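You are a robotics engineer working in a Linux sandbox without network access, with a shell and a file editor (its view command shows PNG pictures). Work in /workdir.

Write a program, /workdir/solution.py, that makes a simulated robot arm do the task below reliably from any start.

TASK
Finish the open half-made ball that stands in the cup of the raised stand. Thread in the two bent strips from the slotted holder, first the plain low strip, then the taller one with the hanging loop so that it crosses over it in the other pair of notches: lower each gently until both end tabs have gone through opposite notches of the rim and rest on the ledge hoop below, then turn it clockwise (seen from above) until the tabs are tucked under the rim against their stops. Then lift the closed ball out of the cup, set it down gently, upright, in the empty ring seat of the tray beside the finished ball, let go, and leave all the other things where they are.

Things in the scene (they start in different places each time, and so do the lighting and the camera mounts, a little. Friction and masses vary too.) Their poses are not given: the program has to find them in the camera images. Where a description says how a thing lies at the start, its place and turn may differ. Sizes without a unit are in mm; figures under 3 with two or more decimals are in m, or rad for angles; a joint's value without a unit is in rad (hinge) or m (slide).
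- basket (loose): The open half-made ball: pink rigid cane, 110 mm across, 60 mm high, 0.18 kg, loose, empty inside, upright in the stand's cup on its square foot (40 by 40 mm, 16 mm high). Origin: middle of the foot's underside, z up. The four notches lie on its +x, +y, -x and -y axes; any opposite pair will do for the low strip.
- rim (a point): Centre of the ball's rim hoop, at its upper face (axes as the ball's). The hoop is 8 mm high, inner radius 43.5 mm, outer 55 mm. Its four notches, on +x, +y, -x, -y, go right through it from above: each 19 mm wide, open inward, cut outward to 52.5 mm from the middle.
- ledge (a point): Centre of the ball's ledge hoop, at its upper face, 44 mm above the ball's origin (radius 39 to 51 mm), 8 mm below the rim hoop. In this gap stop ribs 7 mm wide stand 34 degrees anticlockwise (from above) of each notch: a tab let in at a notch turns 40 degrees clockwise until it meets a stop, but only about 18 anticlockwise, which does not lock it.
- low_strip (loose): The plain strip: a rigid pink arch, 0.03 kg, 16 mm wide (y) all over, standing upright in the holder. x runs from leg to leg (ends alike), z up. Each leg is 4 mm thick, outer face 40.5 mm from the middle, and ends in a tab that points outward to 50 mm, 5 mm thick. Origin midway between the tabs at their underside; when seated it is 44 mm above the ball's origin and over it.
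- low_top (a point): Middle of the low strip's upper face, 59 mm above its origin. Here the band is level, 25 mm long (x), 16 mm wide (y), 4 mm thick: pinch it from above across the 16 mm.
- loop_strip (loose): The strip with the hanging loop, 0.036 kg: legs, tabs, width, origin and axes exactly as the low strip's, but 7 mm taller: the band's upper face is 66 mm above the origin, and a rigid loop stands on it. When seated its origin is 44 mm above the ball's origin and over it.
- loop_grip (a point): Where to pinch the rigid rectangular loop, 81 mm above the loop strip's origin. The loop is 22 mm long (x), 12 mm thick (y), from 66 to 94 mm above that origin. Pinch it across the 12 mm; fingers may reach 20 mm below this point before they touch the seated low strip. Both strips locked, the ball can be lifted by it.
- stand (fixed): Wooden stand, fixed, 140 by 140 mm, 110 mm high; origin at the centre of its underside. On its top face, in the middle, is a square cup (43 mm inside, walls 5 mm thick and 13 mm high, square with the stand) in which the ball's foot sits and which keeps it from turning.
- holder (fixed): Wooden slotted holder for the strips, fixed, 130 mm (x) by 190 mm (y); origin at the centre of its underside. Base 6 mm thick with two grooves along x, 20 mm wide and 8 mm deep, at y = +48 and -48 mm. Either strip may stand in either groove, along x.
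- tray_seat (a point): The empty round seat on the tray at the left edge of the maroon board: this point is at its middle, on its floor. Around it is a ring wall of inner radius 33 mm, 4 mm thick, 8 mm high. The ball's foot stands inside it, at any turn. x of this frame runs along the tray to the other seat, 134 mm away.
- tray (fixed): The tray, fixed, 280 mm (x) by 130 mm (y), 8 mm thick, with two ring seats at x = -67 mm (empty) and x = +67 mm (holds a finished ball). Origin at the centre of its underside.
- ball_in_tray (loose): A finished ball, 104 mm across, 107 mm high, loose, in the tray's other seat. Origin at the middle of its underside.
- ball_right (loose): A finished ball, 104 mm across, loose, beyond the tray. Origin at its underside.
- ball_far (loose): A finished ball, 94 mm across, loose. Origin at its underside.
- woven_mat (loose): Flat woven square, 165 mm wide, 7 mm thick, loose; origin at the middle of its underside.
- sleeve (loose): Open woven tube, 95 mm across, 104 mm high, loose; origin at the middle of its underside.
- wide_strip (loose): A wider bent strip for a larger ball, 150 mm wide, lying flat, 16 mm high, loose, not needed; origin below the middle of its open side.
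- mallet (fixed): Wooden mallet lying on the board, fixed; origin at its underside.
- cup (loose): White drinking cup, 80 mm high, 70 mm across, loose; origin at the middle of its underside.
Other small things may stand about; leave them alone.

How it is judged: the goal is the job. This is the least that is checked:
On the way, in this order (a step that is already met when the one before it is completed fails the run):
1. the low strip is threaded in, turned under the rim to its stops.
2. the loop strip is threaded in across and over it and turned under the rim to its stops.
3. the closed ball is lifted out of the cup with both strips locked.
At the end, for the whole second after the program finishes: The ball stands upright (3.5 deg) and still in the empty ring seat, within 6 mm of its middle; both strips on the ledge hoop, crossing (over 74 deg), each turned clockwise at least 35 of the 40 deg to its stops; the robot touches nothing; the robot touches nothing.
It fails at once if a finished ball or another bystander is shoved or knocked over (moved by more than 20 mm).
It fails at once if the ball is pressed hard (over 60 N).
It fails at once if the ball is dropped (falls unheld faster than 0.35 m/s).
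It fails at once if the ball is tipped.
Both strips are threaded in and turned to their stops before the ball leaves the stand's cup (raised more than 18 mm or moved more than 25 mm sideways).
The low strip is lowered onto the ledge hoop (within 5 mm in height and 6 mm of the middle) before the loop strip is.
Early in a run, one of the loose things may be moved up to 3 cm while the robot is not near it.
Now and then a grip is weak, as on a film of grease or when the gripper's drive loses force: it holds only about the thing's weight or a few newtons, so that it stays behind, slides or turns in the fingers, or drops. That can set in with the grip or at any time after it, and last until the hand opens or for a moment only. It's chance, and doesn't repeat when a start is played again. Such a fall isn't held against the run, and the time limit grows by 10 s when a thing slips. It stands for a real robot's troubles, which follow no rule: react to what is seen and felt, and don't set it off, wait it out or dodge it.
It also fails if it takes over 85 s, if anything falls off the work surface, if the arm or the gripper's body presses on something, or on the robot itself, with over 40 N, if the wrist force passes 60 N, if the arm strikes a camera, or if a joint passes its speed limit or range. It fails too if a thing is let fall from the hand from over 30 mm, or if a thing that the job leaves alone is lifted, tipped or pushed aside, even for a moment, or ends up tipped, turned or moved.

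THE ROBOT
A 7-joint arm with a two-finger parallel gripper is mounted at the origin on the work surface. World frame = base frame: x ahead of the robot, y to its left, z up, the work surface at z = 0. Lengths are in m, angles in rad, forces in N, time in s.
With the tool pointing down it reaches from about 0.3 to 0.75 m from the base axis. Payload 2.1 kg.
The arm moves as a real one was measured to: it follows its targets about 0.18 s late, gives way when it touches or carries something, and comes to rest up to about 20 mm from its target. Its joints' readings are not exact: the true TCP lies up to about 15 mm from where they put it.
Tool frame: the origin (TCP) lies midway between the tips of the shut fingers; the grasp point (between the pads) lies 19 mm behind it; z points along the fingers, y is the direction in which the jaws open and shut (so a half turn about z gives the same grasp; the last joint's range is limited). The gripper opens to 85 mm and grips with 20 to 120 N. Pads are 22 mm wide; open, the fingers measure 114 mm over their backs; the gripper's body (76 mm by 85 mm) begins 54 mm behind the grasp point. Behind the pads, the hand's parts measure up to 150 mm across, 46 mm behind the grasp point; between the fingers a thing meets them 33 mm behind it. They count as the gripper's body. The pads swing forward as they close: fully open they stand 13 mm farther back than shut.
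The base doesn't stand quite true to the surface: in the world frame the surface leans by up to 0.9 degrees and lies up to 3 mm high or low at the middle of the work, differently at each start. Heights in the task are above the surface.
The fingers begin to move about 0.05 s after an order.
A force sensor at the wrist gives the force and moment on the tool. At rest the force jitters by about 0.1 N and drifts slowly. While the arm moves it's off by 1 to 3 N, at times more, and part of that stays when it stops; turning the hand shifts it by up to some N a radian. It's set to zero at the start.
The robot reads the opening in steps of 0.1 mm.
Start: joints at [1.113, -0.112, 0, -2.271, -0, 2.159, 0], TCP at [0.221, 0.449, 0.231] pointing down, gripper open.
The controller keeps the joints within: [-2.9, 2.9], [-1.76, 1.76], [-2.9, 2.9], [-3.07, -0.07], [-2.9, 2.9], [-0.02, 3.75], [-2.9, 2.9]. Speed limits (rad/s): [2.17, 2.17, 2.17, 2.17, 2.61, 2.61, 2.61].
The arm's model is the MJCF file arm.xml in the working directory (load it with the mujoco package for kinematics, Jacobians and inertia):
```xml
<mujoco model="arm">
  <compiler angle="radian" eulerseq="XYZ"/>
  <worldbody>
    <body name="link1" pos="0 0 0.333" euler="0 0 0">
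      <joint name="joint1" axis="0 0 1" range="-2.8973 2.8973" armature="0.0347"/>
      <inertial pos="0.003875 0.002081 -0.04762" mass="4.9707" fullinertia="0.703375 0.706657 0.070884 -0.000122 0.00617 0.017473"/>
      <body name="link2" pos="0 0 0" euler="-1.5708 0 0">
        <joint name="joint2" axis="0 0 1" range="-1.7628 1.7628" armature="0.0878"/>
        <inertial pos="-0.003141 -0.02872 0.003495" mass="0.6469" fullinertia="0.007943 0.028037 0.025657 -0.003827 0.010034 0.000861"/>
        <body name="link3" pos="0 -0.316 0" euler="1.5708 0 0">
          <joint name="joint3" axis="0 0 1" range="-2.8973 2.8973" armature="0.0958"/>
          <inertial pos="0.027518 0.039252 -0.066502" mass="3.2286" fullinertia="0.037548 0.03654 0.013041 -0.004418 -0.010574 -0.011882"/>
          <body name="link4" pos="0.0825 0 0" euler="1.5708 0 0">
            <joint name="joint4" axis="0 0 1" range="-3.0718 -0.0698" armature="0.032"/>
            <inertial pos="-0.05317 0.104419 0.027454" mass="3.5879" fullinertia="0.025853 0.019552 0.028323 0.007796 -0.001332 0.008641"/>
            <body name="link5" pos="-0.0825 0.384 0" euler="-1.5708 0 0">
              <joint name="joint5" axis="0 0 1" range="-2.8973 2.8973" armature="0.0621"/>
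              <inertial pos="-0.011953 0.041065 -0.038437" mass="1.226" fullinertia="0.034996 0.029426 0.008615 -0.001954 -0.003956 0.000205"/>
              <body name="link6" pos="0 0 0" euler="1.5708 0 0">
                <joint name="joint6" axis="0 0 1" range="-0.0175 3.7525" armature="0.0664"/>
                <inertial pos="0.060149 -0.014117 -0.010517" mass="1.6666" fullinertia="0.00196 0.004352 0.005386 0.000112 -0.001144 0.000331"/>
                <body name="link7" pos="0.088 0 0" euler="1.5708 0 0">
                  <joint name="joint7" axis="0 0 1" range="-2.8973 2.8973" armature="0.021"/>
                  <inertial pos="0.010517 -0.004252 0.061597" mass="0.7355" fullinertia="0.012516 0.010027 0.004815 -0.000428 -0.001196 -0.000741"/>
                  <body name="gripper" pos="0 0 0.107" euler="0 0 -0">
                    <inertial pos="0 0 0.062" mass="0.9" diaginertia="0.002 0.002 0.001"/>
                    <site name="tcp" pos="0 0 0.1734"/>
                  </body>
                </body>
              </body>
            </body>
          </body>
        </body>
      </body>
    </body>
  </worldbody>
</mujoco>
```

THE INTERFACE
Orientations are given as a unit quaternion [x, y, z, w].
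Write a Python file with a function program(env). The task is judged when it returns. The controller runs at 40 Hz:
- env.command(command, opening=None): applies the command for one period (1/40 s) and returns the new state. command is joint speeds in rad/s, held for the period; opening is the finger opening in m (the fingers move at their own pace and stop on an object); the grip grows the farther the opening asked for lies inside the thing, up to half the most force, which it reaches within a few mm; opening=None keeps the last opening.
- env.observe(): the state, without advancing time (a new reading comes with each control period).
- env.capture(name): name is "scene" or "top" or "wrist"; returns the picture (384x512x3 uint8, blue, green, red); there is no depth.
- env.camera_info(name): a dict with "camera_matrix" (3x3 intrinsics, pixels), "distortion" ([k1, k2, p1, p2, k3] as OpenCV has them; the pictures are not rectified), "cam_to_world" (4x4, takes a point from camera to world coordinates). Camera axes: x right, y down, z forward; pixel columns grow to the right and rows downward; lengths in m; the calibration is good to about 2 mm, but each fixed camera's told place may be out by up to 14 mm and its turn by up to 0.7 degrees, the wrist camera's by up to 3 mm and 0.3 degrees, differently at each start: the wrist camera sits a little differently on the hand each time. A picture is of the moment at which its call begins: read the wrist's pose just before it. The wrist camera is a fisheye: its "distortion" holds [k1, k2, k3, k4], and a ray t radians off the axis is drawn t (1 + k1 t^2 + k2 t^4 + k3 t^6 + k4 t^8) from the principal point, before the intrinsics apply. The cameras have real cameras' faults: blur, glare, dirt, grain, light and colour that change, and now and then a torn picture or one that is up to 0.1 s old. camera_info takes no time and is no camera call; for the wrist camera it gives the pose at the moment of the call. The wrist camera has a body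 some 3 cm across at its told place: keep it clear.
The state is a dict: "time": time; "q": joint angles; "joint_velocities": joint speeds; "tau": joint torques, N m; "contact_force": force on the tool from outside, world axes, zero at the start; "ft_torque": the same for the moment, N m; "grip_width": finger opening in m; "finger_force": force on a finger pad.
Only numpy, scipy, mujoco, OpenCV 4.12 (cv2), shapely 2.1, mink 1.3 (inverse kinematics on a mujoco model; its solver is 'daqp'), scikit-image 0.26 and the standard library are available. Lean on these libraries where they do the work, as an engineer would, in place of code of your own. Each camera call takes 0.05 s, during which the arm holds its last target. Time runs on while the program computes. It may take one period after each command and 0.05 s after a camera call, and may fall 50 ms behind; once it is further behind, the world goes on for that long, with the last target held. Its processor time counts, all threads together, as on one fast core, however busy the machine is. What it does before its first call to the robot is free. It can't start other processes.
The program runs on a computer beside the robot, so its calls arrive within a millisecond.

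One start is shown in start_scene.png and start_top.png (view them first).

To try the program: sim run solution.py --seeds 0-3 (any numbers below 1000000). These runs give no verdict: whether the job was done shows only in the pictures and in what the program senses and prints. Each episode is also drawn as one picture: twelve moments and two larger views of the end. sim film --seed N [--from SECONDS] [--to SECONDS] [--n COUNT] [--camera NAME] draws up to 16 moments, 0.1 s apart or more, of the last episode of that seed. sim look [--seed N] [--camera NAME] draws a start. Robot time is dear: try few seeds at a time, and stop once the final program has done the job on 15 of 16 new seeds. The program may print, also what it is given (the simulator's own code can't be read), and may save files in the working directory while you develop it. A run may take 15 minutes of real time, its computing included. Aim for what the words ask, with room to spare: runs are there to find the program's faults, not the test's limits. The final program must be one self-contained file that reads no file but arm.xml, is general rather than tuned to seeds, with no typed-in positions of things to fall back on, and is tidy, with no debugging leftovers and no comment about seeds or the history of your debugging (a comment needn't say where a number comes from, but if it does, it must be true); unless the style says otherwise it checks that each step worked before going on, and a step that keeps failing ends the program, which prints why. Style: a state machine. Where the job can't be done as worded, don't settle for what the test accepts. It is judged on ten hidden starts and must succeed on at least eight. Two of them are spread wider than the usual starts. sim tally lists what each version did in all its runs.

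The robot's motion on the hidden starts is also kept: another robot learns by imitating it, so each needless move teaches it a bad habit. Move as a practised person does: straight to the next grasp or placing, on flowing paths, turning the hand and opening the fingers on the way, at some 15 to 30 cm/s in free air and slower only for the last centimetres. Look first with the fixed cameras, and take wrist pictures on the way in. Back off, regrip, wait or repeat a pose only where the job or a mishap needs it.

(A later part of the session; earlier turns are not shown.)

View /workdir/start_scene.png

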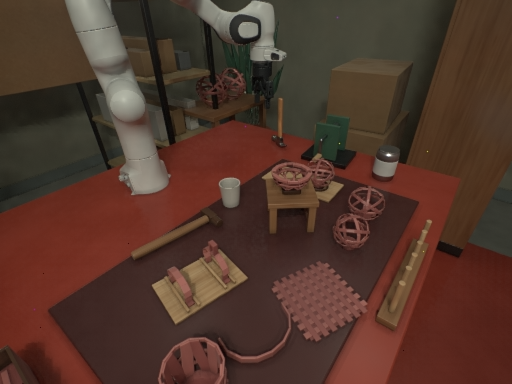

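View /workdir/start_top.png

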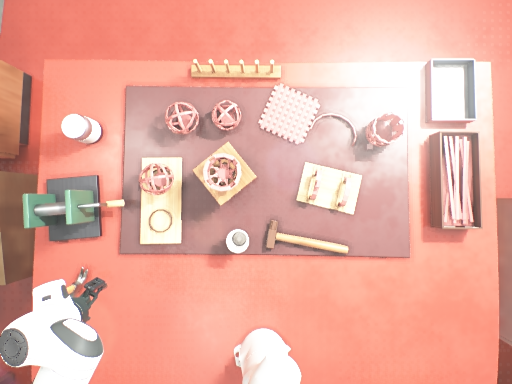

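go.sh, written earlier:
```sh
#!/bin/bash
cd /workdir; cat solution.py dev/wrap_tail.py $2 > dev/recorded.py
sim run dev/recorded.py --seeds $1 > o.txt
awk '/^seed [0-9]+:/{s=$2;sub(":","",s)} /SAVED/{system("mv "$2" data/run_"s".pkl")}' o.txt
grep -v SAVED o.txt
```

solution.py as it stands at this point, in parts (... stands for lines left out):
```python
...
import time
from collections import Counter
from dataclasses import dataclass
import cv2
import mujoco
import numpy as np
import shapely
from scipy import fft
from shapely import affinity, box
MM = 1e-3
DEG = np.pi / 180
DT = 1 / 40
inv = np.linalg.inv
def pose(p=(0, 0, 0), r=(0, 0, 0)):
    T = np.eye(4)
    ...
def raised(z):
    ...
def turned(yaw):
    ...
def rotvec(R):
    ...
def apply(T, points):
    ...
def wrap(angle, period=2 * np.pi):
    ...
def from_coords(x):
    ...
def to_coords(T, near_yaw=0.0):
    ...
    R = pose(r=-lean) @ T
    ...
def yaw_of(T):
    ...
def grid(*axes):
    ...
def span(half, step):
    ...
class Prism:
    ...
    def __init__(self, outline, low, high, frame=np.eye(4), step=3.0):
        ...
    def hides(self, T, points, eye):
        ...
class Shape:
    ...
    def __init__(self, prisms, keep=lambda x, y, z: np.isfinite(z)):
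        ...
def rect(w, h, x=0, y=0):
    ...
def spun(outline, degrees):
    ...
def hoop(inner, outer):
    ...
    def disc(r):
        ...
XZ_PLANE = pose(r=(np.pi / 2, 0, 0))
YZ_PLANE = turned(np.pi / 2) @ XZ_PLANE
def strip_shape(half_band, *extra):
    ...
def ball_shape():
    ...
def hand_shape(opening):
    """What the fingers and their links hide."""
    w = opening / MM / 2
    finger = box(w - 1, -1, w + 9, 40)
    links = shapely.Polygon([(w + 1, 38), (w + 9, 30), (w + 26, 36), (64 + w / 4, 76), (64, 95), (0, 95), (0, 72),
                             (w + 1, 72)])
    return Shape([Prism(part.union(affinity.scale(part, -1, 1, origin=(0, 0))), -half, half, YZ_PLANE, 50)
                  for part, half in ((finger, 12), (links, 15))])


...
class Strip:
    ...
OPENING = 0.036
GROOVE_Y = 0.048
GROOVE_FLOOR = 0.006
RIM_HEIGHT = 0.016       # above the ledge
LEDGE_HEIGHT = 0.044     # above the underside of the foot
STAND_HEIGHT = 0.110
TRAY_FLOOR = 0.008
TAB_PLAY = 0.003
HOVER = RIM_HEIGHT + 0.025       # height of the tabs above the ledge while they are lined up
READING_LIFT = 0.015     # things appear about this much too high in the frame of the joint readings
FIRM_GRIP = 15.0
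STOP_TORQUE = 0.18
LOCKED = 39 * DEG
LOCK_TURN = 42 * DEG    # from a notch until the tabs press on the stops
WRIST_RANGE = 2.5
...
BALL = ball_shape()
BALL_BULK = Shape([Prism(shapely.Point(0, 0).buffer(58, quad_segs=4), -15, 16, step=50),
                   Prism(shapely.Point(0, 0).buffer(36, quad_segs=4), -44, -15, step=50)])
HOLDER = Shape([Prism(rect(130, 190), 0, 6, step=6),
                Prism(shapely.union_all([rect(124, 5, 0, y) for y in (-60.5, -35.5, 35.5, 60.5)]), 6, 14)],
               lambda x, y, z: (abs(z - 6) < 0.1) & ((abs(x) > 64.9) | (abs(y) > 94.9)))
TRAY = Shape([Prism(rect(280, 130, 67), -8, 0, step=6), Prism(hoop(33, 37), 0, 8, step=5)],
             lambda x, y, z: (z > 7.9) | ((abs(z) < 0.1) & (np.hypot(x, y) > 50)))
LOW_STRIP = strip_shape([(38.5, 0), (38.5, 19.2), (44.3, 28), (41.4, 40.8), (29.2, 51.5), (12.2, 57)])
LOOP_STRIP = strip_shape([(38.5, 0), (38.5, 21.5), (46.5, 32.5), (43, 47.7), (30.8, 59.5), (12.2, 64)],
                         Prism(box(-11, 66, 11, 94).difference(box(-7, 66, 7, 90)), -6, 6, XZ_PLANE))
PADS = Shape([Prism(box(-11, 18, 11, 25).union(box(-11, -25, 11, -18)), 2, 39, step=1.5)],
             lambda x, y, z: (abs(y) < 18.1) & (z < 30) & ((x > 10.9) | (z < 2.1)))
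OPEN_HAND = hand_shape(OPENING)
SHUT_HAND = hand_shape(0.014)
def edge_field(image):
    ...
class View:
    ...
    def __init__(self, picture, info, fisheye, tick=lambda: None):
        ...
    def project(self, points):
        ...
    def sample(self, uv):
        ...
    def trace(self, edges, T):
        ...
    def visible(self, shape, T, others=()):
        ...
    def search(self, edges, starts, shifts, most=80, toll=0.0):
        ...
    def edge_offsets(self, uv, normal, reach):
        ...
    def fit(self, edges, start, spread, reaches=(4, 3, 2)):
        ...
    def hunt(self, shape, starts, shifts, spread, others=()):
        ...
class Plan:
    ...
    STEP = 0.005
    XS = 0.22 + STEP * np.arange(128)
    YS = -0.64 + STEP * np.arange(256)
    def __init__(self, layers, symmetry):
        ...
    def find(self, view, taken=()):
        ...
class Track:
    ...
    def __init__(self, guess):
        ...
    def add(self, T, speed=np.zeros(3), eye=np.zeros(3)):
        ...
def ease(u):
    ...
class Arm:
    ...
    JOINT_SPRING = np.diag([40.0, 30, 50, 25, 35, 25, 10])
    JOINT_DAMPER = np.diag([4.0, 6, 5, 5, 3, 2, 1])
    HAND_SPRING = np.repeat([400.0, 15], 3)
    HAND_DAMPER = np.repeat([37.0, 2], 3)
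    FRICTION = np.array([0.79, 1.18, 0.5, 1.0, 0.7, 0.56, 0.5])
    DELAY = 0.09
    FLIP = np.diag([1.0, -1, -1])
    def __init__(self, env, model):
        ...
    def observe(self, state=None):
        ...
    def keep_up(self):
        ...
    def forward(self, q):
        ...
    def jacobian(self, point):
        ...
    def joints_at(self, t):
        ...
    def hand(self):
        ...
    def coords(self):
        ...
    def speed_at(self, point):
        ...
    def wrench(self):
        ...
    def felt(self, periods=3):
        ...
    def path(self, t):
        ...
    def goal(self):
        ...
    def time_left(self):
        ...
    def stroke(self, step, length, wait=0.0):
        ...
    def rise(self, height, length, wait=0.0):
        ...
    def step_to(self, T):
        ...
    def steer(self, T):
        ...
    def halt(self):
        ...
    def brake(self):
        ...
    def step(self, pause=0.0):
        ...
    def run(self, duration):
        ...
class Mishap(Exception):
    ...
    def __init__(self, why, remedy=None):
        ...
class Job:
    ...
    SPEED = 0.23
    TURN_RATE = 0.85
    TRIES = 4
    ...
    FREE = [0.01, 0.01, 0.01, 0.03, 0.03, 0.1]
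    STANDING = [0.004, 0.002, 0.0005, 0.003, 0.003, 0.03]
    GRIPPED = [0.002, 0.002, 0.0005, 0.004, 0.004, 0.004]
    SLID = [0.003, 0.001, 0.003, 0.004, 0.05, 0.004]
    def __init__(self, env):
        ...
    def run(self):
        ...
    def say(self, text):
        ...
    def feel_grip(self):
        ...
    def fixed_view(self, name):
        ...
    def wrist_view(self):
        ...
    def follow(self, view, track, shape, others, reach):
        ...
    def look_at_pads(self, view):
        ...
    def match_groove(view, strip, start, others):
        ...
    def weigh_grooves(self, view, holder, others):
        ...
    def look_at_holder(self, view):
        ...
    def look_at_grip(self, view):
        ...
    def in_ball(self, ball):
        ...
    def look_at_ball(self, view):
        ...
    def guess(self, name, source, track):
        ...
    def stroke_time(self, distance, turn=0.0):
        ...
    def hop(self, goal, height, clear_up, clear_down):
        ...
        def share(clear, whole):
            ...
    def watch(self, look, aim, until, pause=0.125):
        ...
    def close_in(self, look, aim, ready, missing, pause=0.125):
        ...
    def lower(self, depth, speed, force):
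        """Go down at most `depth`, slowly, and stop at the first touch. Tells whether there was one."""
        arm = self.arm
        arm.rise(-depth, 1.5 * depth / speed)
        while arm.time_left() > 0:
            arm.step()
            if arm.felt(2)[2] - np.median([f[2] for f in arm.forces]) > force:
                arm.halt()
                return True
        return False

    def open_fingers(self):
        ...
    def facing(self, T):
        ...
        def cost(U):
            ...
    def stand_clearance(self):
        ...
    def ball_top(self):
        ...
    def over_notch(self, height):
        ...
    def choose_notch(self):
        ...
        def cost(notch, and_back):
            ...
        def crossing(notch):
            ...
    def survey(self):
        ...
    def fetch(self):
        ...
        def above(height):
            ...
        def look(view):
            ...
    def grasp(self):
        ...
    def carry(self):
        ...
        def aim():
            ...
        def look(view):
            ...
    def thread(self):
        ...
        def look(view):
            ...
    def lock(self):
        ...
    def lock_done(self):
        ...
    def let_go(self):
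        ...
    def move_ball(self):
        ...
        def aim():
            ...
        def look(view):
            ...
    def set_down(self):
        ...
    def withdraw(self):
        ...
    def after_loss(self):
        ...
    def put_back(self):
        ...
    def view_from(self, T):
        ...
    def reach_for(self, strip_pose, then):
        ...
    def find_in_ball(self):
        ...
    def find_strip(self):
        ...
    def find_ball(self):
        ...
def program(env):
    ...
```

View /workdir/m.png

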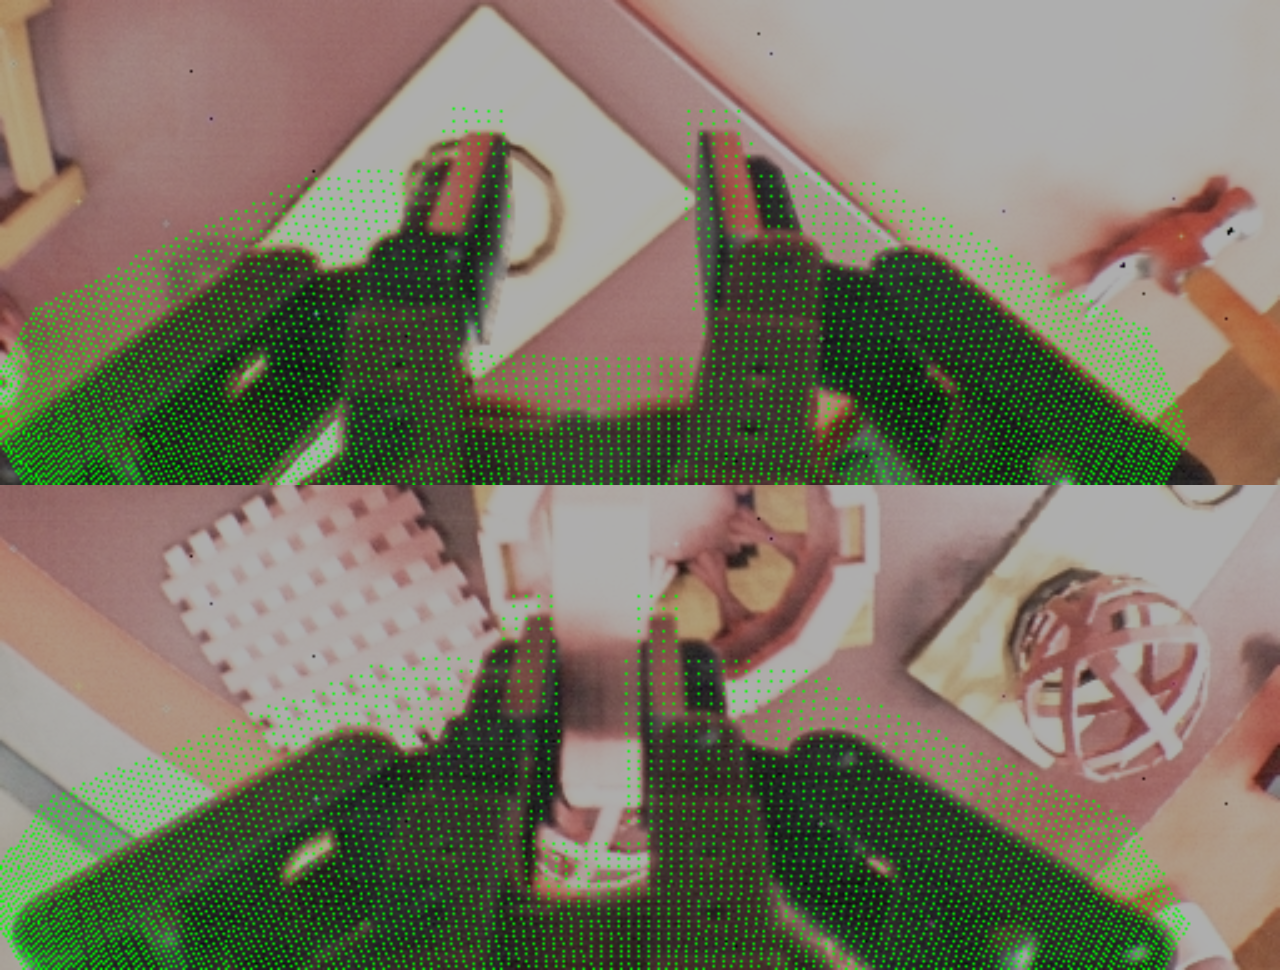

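```bash
cd /workdir; python - <<'E'
s=open('solution.py').read()
def rep(a,b):
    global s
    assert s.count(a)==1,a
    s=s.replace(a,b)
rep('''    finger = box(w - 1, -1, w + 9, 40)
    links = shapely.Polygon([(w + 1, 38), (w + 9, 30), (w + 26, 36), (64 + w / 4, 76), (64, 95), (0, 95), (0, 72),
                             (w + 1, 72)])''','''    finger = shapely.Polygon([(w - 1, 1), (w + 9, 1), (w + 15, 20), (w + 15, 45), (w - 1, 45)])
    links = shapely.Polygon([(w + 1, 42), (w + 30, 44), (64 + w / 4, 88), (0, 100), (0, 76), (w + 1, 76)])''')
rep("(links, 15)","(links, 13)")
rep('''        arm.rise(-depth, 1.5 * depth / speed)
''','''        calm = arm.time + max(arm.time_left(), 0.0) + 0.25      # until then, slowing down disturbs the sensor
        arm.rise(-depth, 1.5 * depth / speed)
''')
rep("arm.forces]) > force:","arm.forces]) > force + 3.0 * (arm.time < calm):")
open('solution.py','w').write(s)
E
cat > dev/brief.sh <<'E'
awk '/^seed [0-9]+:/{printf "\n%s\n",$0;next} /peaks/{sub(/.*limit\): /,"");print;next} /drawn|printed|SAVED/{next} / s  (fetch|grasp|let_go|survey|carry|thread|lock|move_ball|set_down|withdraw) /{printf "%s:%s ",$1,$3;next} {sub(/^ +/,"");print}' o.txt
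E
dev/go.sh 0,9-19 >/dev/null; sh dev/brief.sh
```

```text

seed 0: ran (34.33 s, 0.5 s of it while the program computed)
{'wrist_N': 7.33, 'joint_speed': 0.46}
0.0:survey 0.1:fetch 4.4:grasp 4.7:carry 5.7 s  mishap: the low strip has shifted in the fingers
5.7 s  put_back (low strip)
8.3:fetch 9.8:grasp 10.1:carry 12.2:thread 14.0:lock 16.1 s  turned 43.2 deg
16.1:let_go 16.2:fetch 19.2:grasp 19.6:carry 22.0:thread 23.7:lock 25.2 s  turned 41.7 deg
25.2:move_ball 27.4:set_down 28.9:withdraw 30.2 s  mishap: the ball does not stand in the seat
30.2 s  find_ball (loop strip)
32.2 s  mishap: the ball is not found upright
32.6 s  giving up: the ball is not found upright

seed 9: ran (25.7 s, 0.05 s of it while the program computed)
{'wrist_N': 5.06, 'joint_speed': 0.47}
0.0:survey 0.1:fetch 4.4:grasp 4.7:carry 6.5:thread 8.2:lock 10.2 s  turned 43.0 deg
10.2:let_go 10.3:fetch 13.3:grasp 13.7:carry 16.1:thread 17.9:lock 19.4 s  turned 42.8 deg
19.4:move_ball 21.9:set_down 23.4:withdraw 24.4 s  the ball is 0.7 mm from the seat's middle and leans 0.6 deg
24.4 s  done

seed 10: ran (25.45 s, 0.38 s of it while the program computed)
{'wrist_N': 4.67, 'joint_speed': 0.42}
0.0:survey 0.1:fetch 4.8:grasp 5.1:carry 7.1:thread 8.8:lock 10.8 s  turned 42.6 deg
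10.8:let_go 11.0:fetch 13.3:grasp 13.6:carry 15.3:thread 17.1:lock 18.7 s  turned 42.8 deg
18.7:move_ball 21.2:set_down 22.8:withdraw 23.9 s  the ball is 1.4 mm from the seat's middle and leans 1.1 deg
23.9 s  done

seed 11: ran (30.15 s, 0.05 s of it while the program computed)
{'wrist_N': 11.6, 'joint_speed': 0.46}
0.0:survey 0.1:fetch 4.3:grasp 4.6:carry 6.3:thread 8.1:lock 10.1 s  turned 42.9 deg
10.1:let_go 10.2:fetch 13.1:grasp 13.4:carry 13.8 s  mishap: the loop strip has shifted in the fingers
13.8 s  put_back (loop strip)
16.0:fetch 17.6:grasp 17.9:carry 20.2:thread 22.1:lock 24.0 s  turned 47.0 deg
24.0:move_ball 26.2:set_down 27.8:withdraw 28.9 s  the ball is 1.9 mm from the seat's middle and leans 0.2 deg
28.9 s  done

seed 12: ran (25.57 s, 0.35 s of it while the program computed)
{'wrist_N': 4.99, 'joint_speed': 0.4}
0.0:survey 0.1:fetch 4.0:grasp 4.3:carry 6.6:thread 8.3:lock 10.3 s  turned 43.1 deg
10.3:let_go 10.4:fetch 13.4:grasp 13.8:carry 16.3:thread 18.1:lock 19.6 s  turned 42.6 deg
19.6:move_ball 21.4:set_down 22.9:withdraw 24.0 s  the ball is 1.6 mm from the seat's middle and leans 0.3 deg
24.0 s  done

seed 13: ran (26.3 s, 0.05 s of it while the program computed)
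{'wrist_N': 4.99, 'joint_speed': 0.45}
0.0:survey 0.1:fetch 4.4:grasp 4.7:carry 6.8:thread 8.6:lock 10.6 s  turned 43.1 deg
10.6:let_go 10.7:fetch 14.0:grasp 14.3:carry 17.1:thread 18.9:lock 20.4 s  turned 42.7 deg
20.4:move_ball 22.4:set_down 23.9:withdraw 25.0 s  the ball is 0.9 mm from the seat's middle and leans 0.1 deg
25.0 s  done

seed 14: ran (34.07 s, 0.32 s of it while the program computed)
{'wrist_N': 4.78, 'joint_speed': 0.52}
0.0:survey 0.1:fetch 4.8:grasp 5.1:carry 7.5:thread 9.3:lock 11.3 s  turned 42.8 deg
11.3:let_go 11.5:fetch 14.2:grasp 14.6:carry 16.9:thread 18.7:lock 20.3 s  turned 42.8 deg
20.3:move_ball 22.6:set_down 24.1:withdraw 25.2 s  the ball is 7.2 mm from the seat's middle and leans 0.3 deg
25.3 s  the ball is 7.2 mm from the seat's middle and leans 0.2 deg
25.4 s  the ball is 7.3 mm from the seat's middle and leans 0.3 deg
25.4 s  mishap: the ball does not stand in the seat
25.4 s  find_ball (loop strip)
28.7:grasp 29.1:move_ball 29.9:set_down 31.4:withdraw 32.5 s  the ball is 1.5 mm from the seat's middle and leans 0.5 deg
32.5 s  done

seed 15: ran (35.54 s, 0.54 s of it while the program computed)
{'wrist_N': 6.23, 'joint_speed': 0.65}
0.0:survey 0.2:fetch 4.6:grasp 4.9:carry 5.7 s  mishap: the low strip has shifted in the fingers
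5.7 s  put_back (low strip)
7.9:fetch 9.4:grasp 9.7:carry 11.9:thread 13.7:lock 15.8 s  turned 43.2 deg
15.8:let_go 15.9:fetch 18.5:grasp 18.8:carry 19.6 s  mishap: the loop strip has shifted in the fingers
19.6 s  put_back (loop strip)
21.8:fetch 23.4:grasp 23.7:carry 25.8:thread 27.6:lock 29.2 s  turned 42.6 deg
29.2:move_ball 31.3:set_down 32.8:withdraw 33.8 s  the ball is 2.3 mm from the seat's middle and leans 0.8 deg
33.8 s  done

seed 16: ran (26.02 s, 0.47 s of it while the program computed)
{'wrist_N': 5.75, 'joint_speed': 0.45}
0.0:survey 0.2:fetch 4.6:grasp 4.9:carry 6.7:thread 8.5:lock 10.5 s  turned 43.0 deg
10.5:let_go 10.7:fetch 13.6:grasp 13.9:carry 16.3:thread 18.1:lock 19.6 s  turned 41.7 deg
19.6:move_ball 21.7:set_down 23.4:withdraw 24.4 s  the ball is 1.1 mm from the seat's middle and leans 0.1 deg
24.4 s  done

seed 17: ran (32.13 s, 0.21 s of it while the program computed)
{'wrist_N': 5.52, 'joint_speed': 0.45}
0.0:survey 0.2:fetch 5.0:grasp 5.3:carry 7.9:thread 9.6:lock 11.6 s  turned 42.7 deg
11.6:let_go 11.8:fetch 14.6:grasp 15.0:carry 16.2 s  mishap: the loop strip has shifted in the fingers
16.2 s  put_back (loop strip)
18.8:fetch 20.3:grasp 20.6:carry 22.9:thread 24.7:lock 26.3 s  turned 42.5 deg
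26.3:move_ball 28.2:set_down 29.8:withdraw 30.8 s  the ball is 1.8 mm from the seat's middle and leans 0.6 deg
30.8 s  done

seed 18: ran (29.58 s, 0.06 s of it while the program computed)
{'wrist_N': 4.29, 'joint_speed': 0.41}
0.0:survey 0.1:fetch 4.7:grasp 4.9:carry 7.4:thread 9.1 s  mishap: the grip on the low strip has given way
9.1 s  find_in_ball (low strip)
10.5 s  the low strip stands 0 mm above the ledge, turned 0.5 deg
11.3:grasp 11.6:lock 13.7 s  turned 44.5 deg
13.7 s  mishap: the low strip was not felt to reach its stops
13.7 s  find_in_ball (low strip)
15.1 s  the low strip stands 0 mm above the ledge, turned 41.8 deg
15.1:let_go 15.3:fetch 17.9:grasp 18.2:carry 20.1:thread 21.9:lock 23.5 s  turned 42.7 deg
23.5:move_ball 25.7:set_down 27.2:withdraw 28.3 s  the ball is 1.9 mm from the seat's middle and leans 0.4 deg
28.3 s  done

seed 19: ran (34.4 s, 0.05 s of it while the program computed)
{'wrist_N': 5.56, 'joint_speed': 0.66}
0.0:survey 0.1:fetch 4.7:grasp 5.0:carry 6.8:thread 8.5:lock 10.6 s  turned 42.8 deg
10.6:let_go 10.7:fetch 13.0:grasp 13.3:carry 13.8 s  mishap: the loop strip has shifted in the fingers
13.8 s  put_back (loop strip)
16.2:fetch 17.8:grasp 18.1:carry 18.5 s  mishap: the loop strip has shifted in the fingers
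18.5 s  put_back (loop strip)
20.8:fetch 22.4:grasp 22.7:carry 24.8:thread 26.6:lock 28.2 s  turned 42.0 deg
28.2:move_ball 30.5:set_down 32.0:withdraw 33.1 s  the ball is 1.6 mm from the seat's middle and leans 0.3 deg
33.1 s  done
12 run
```

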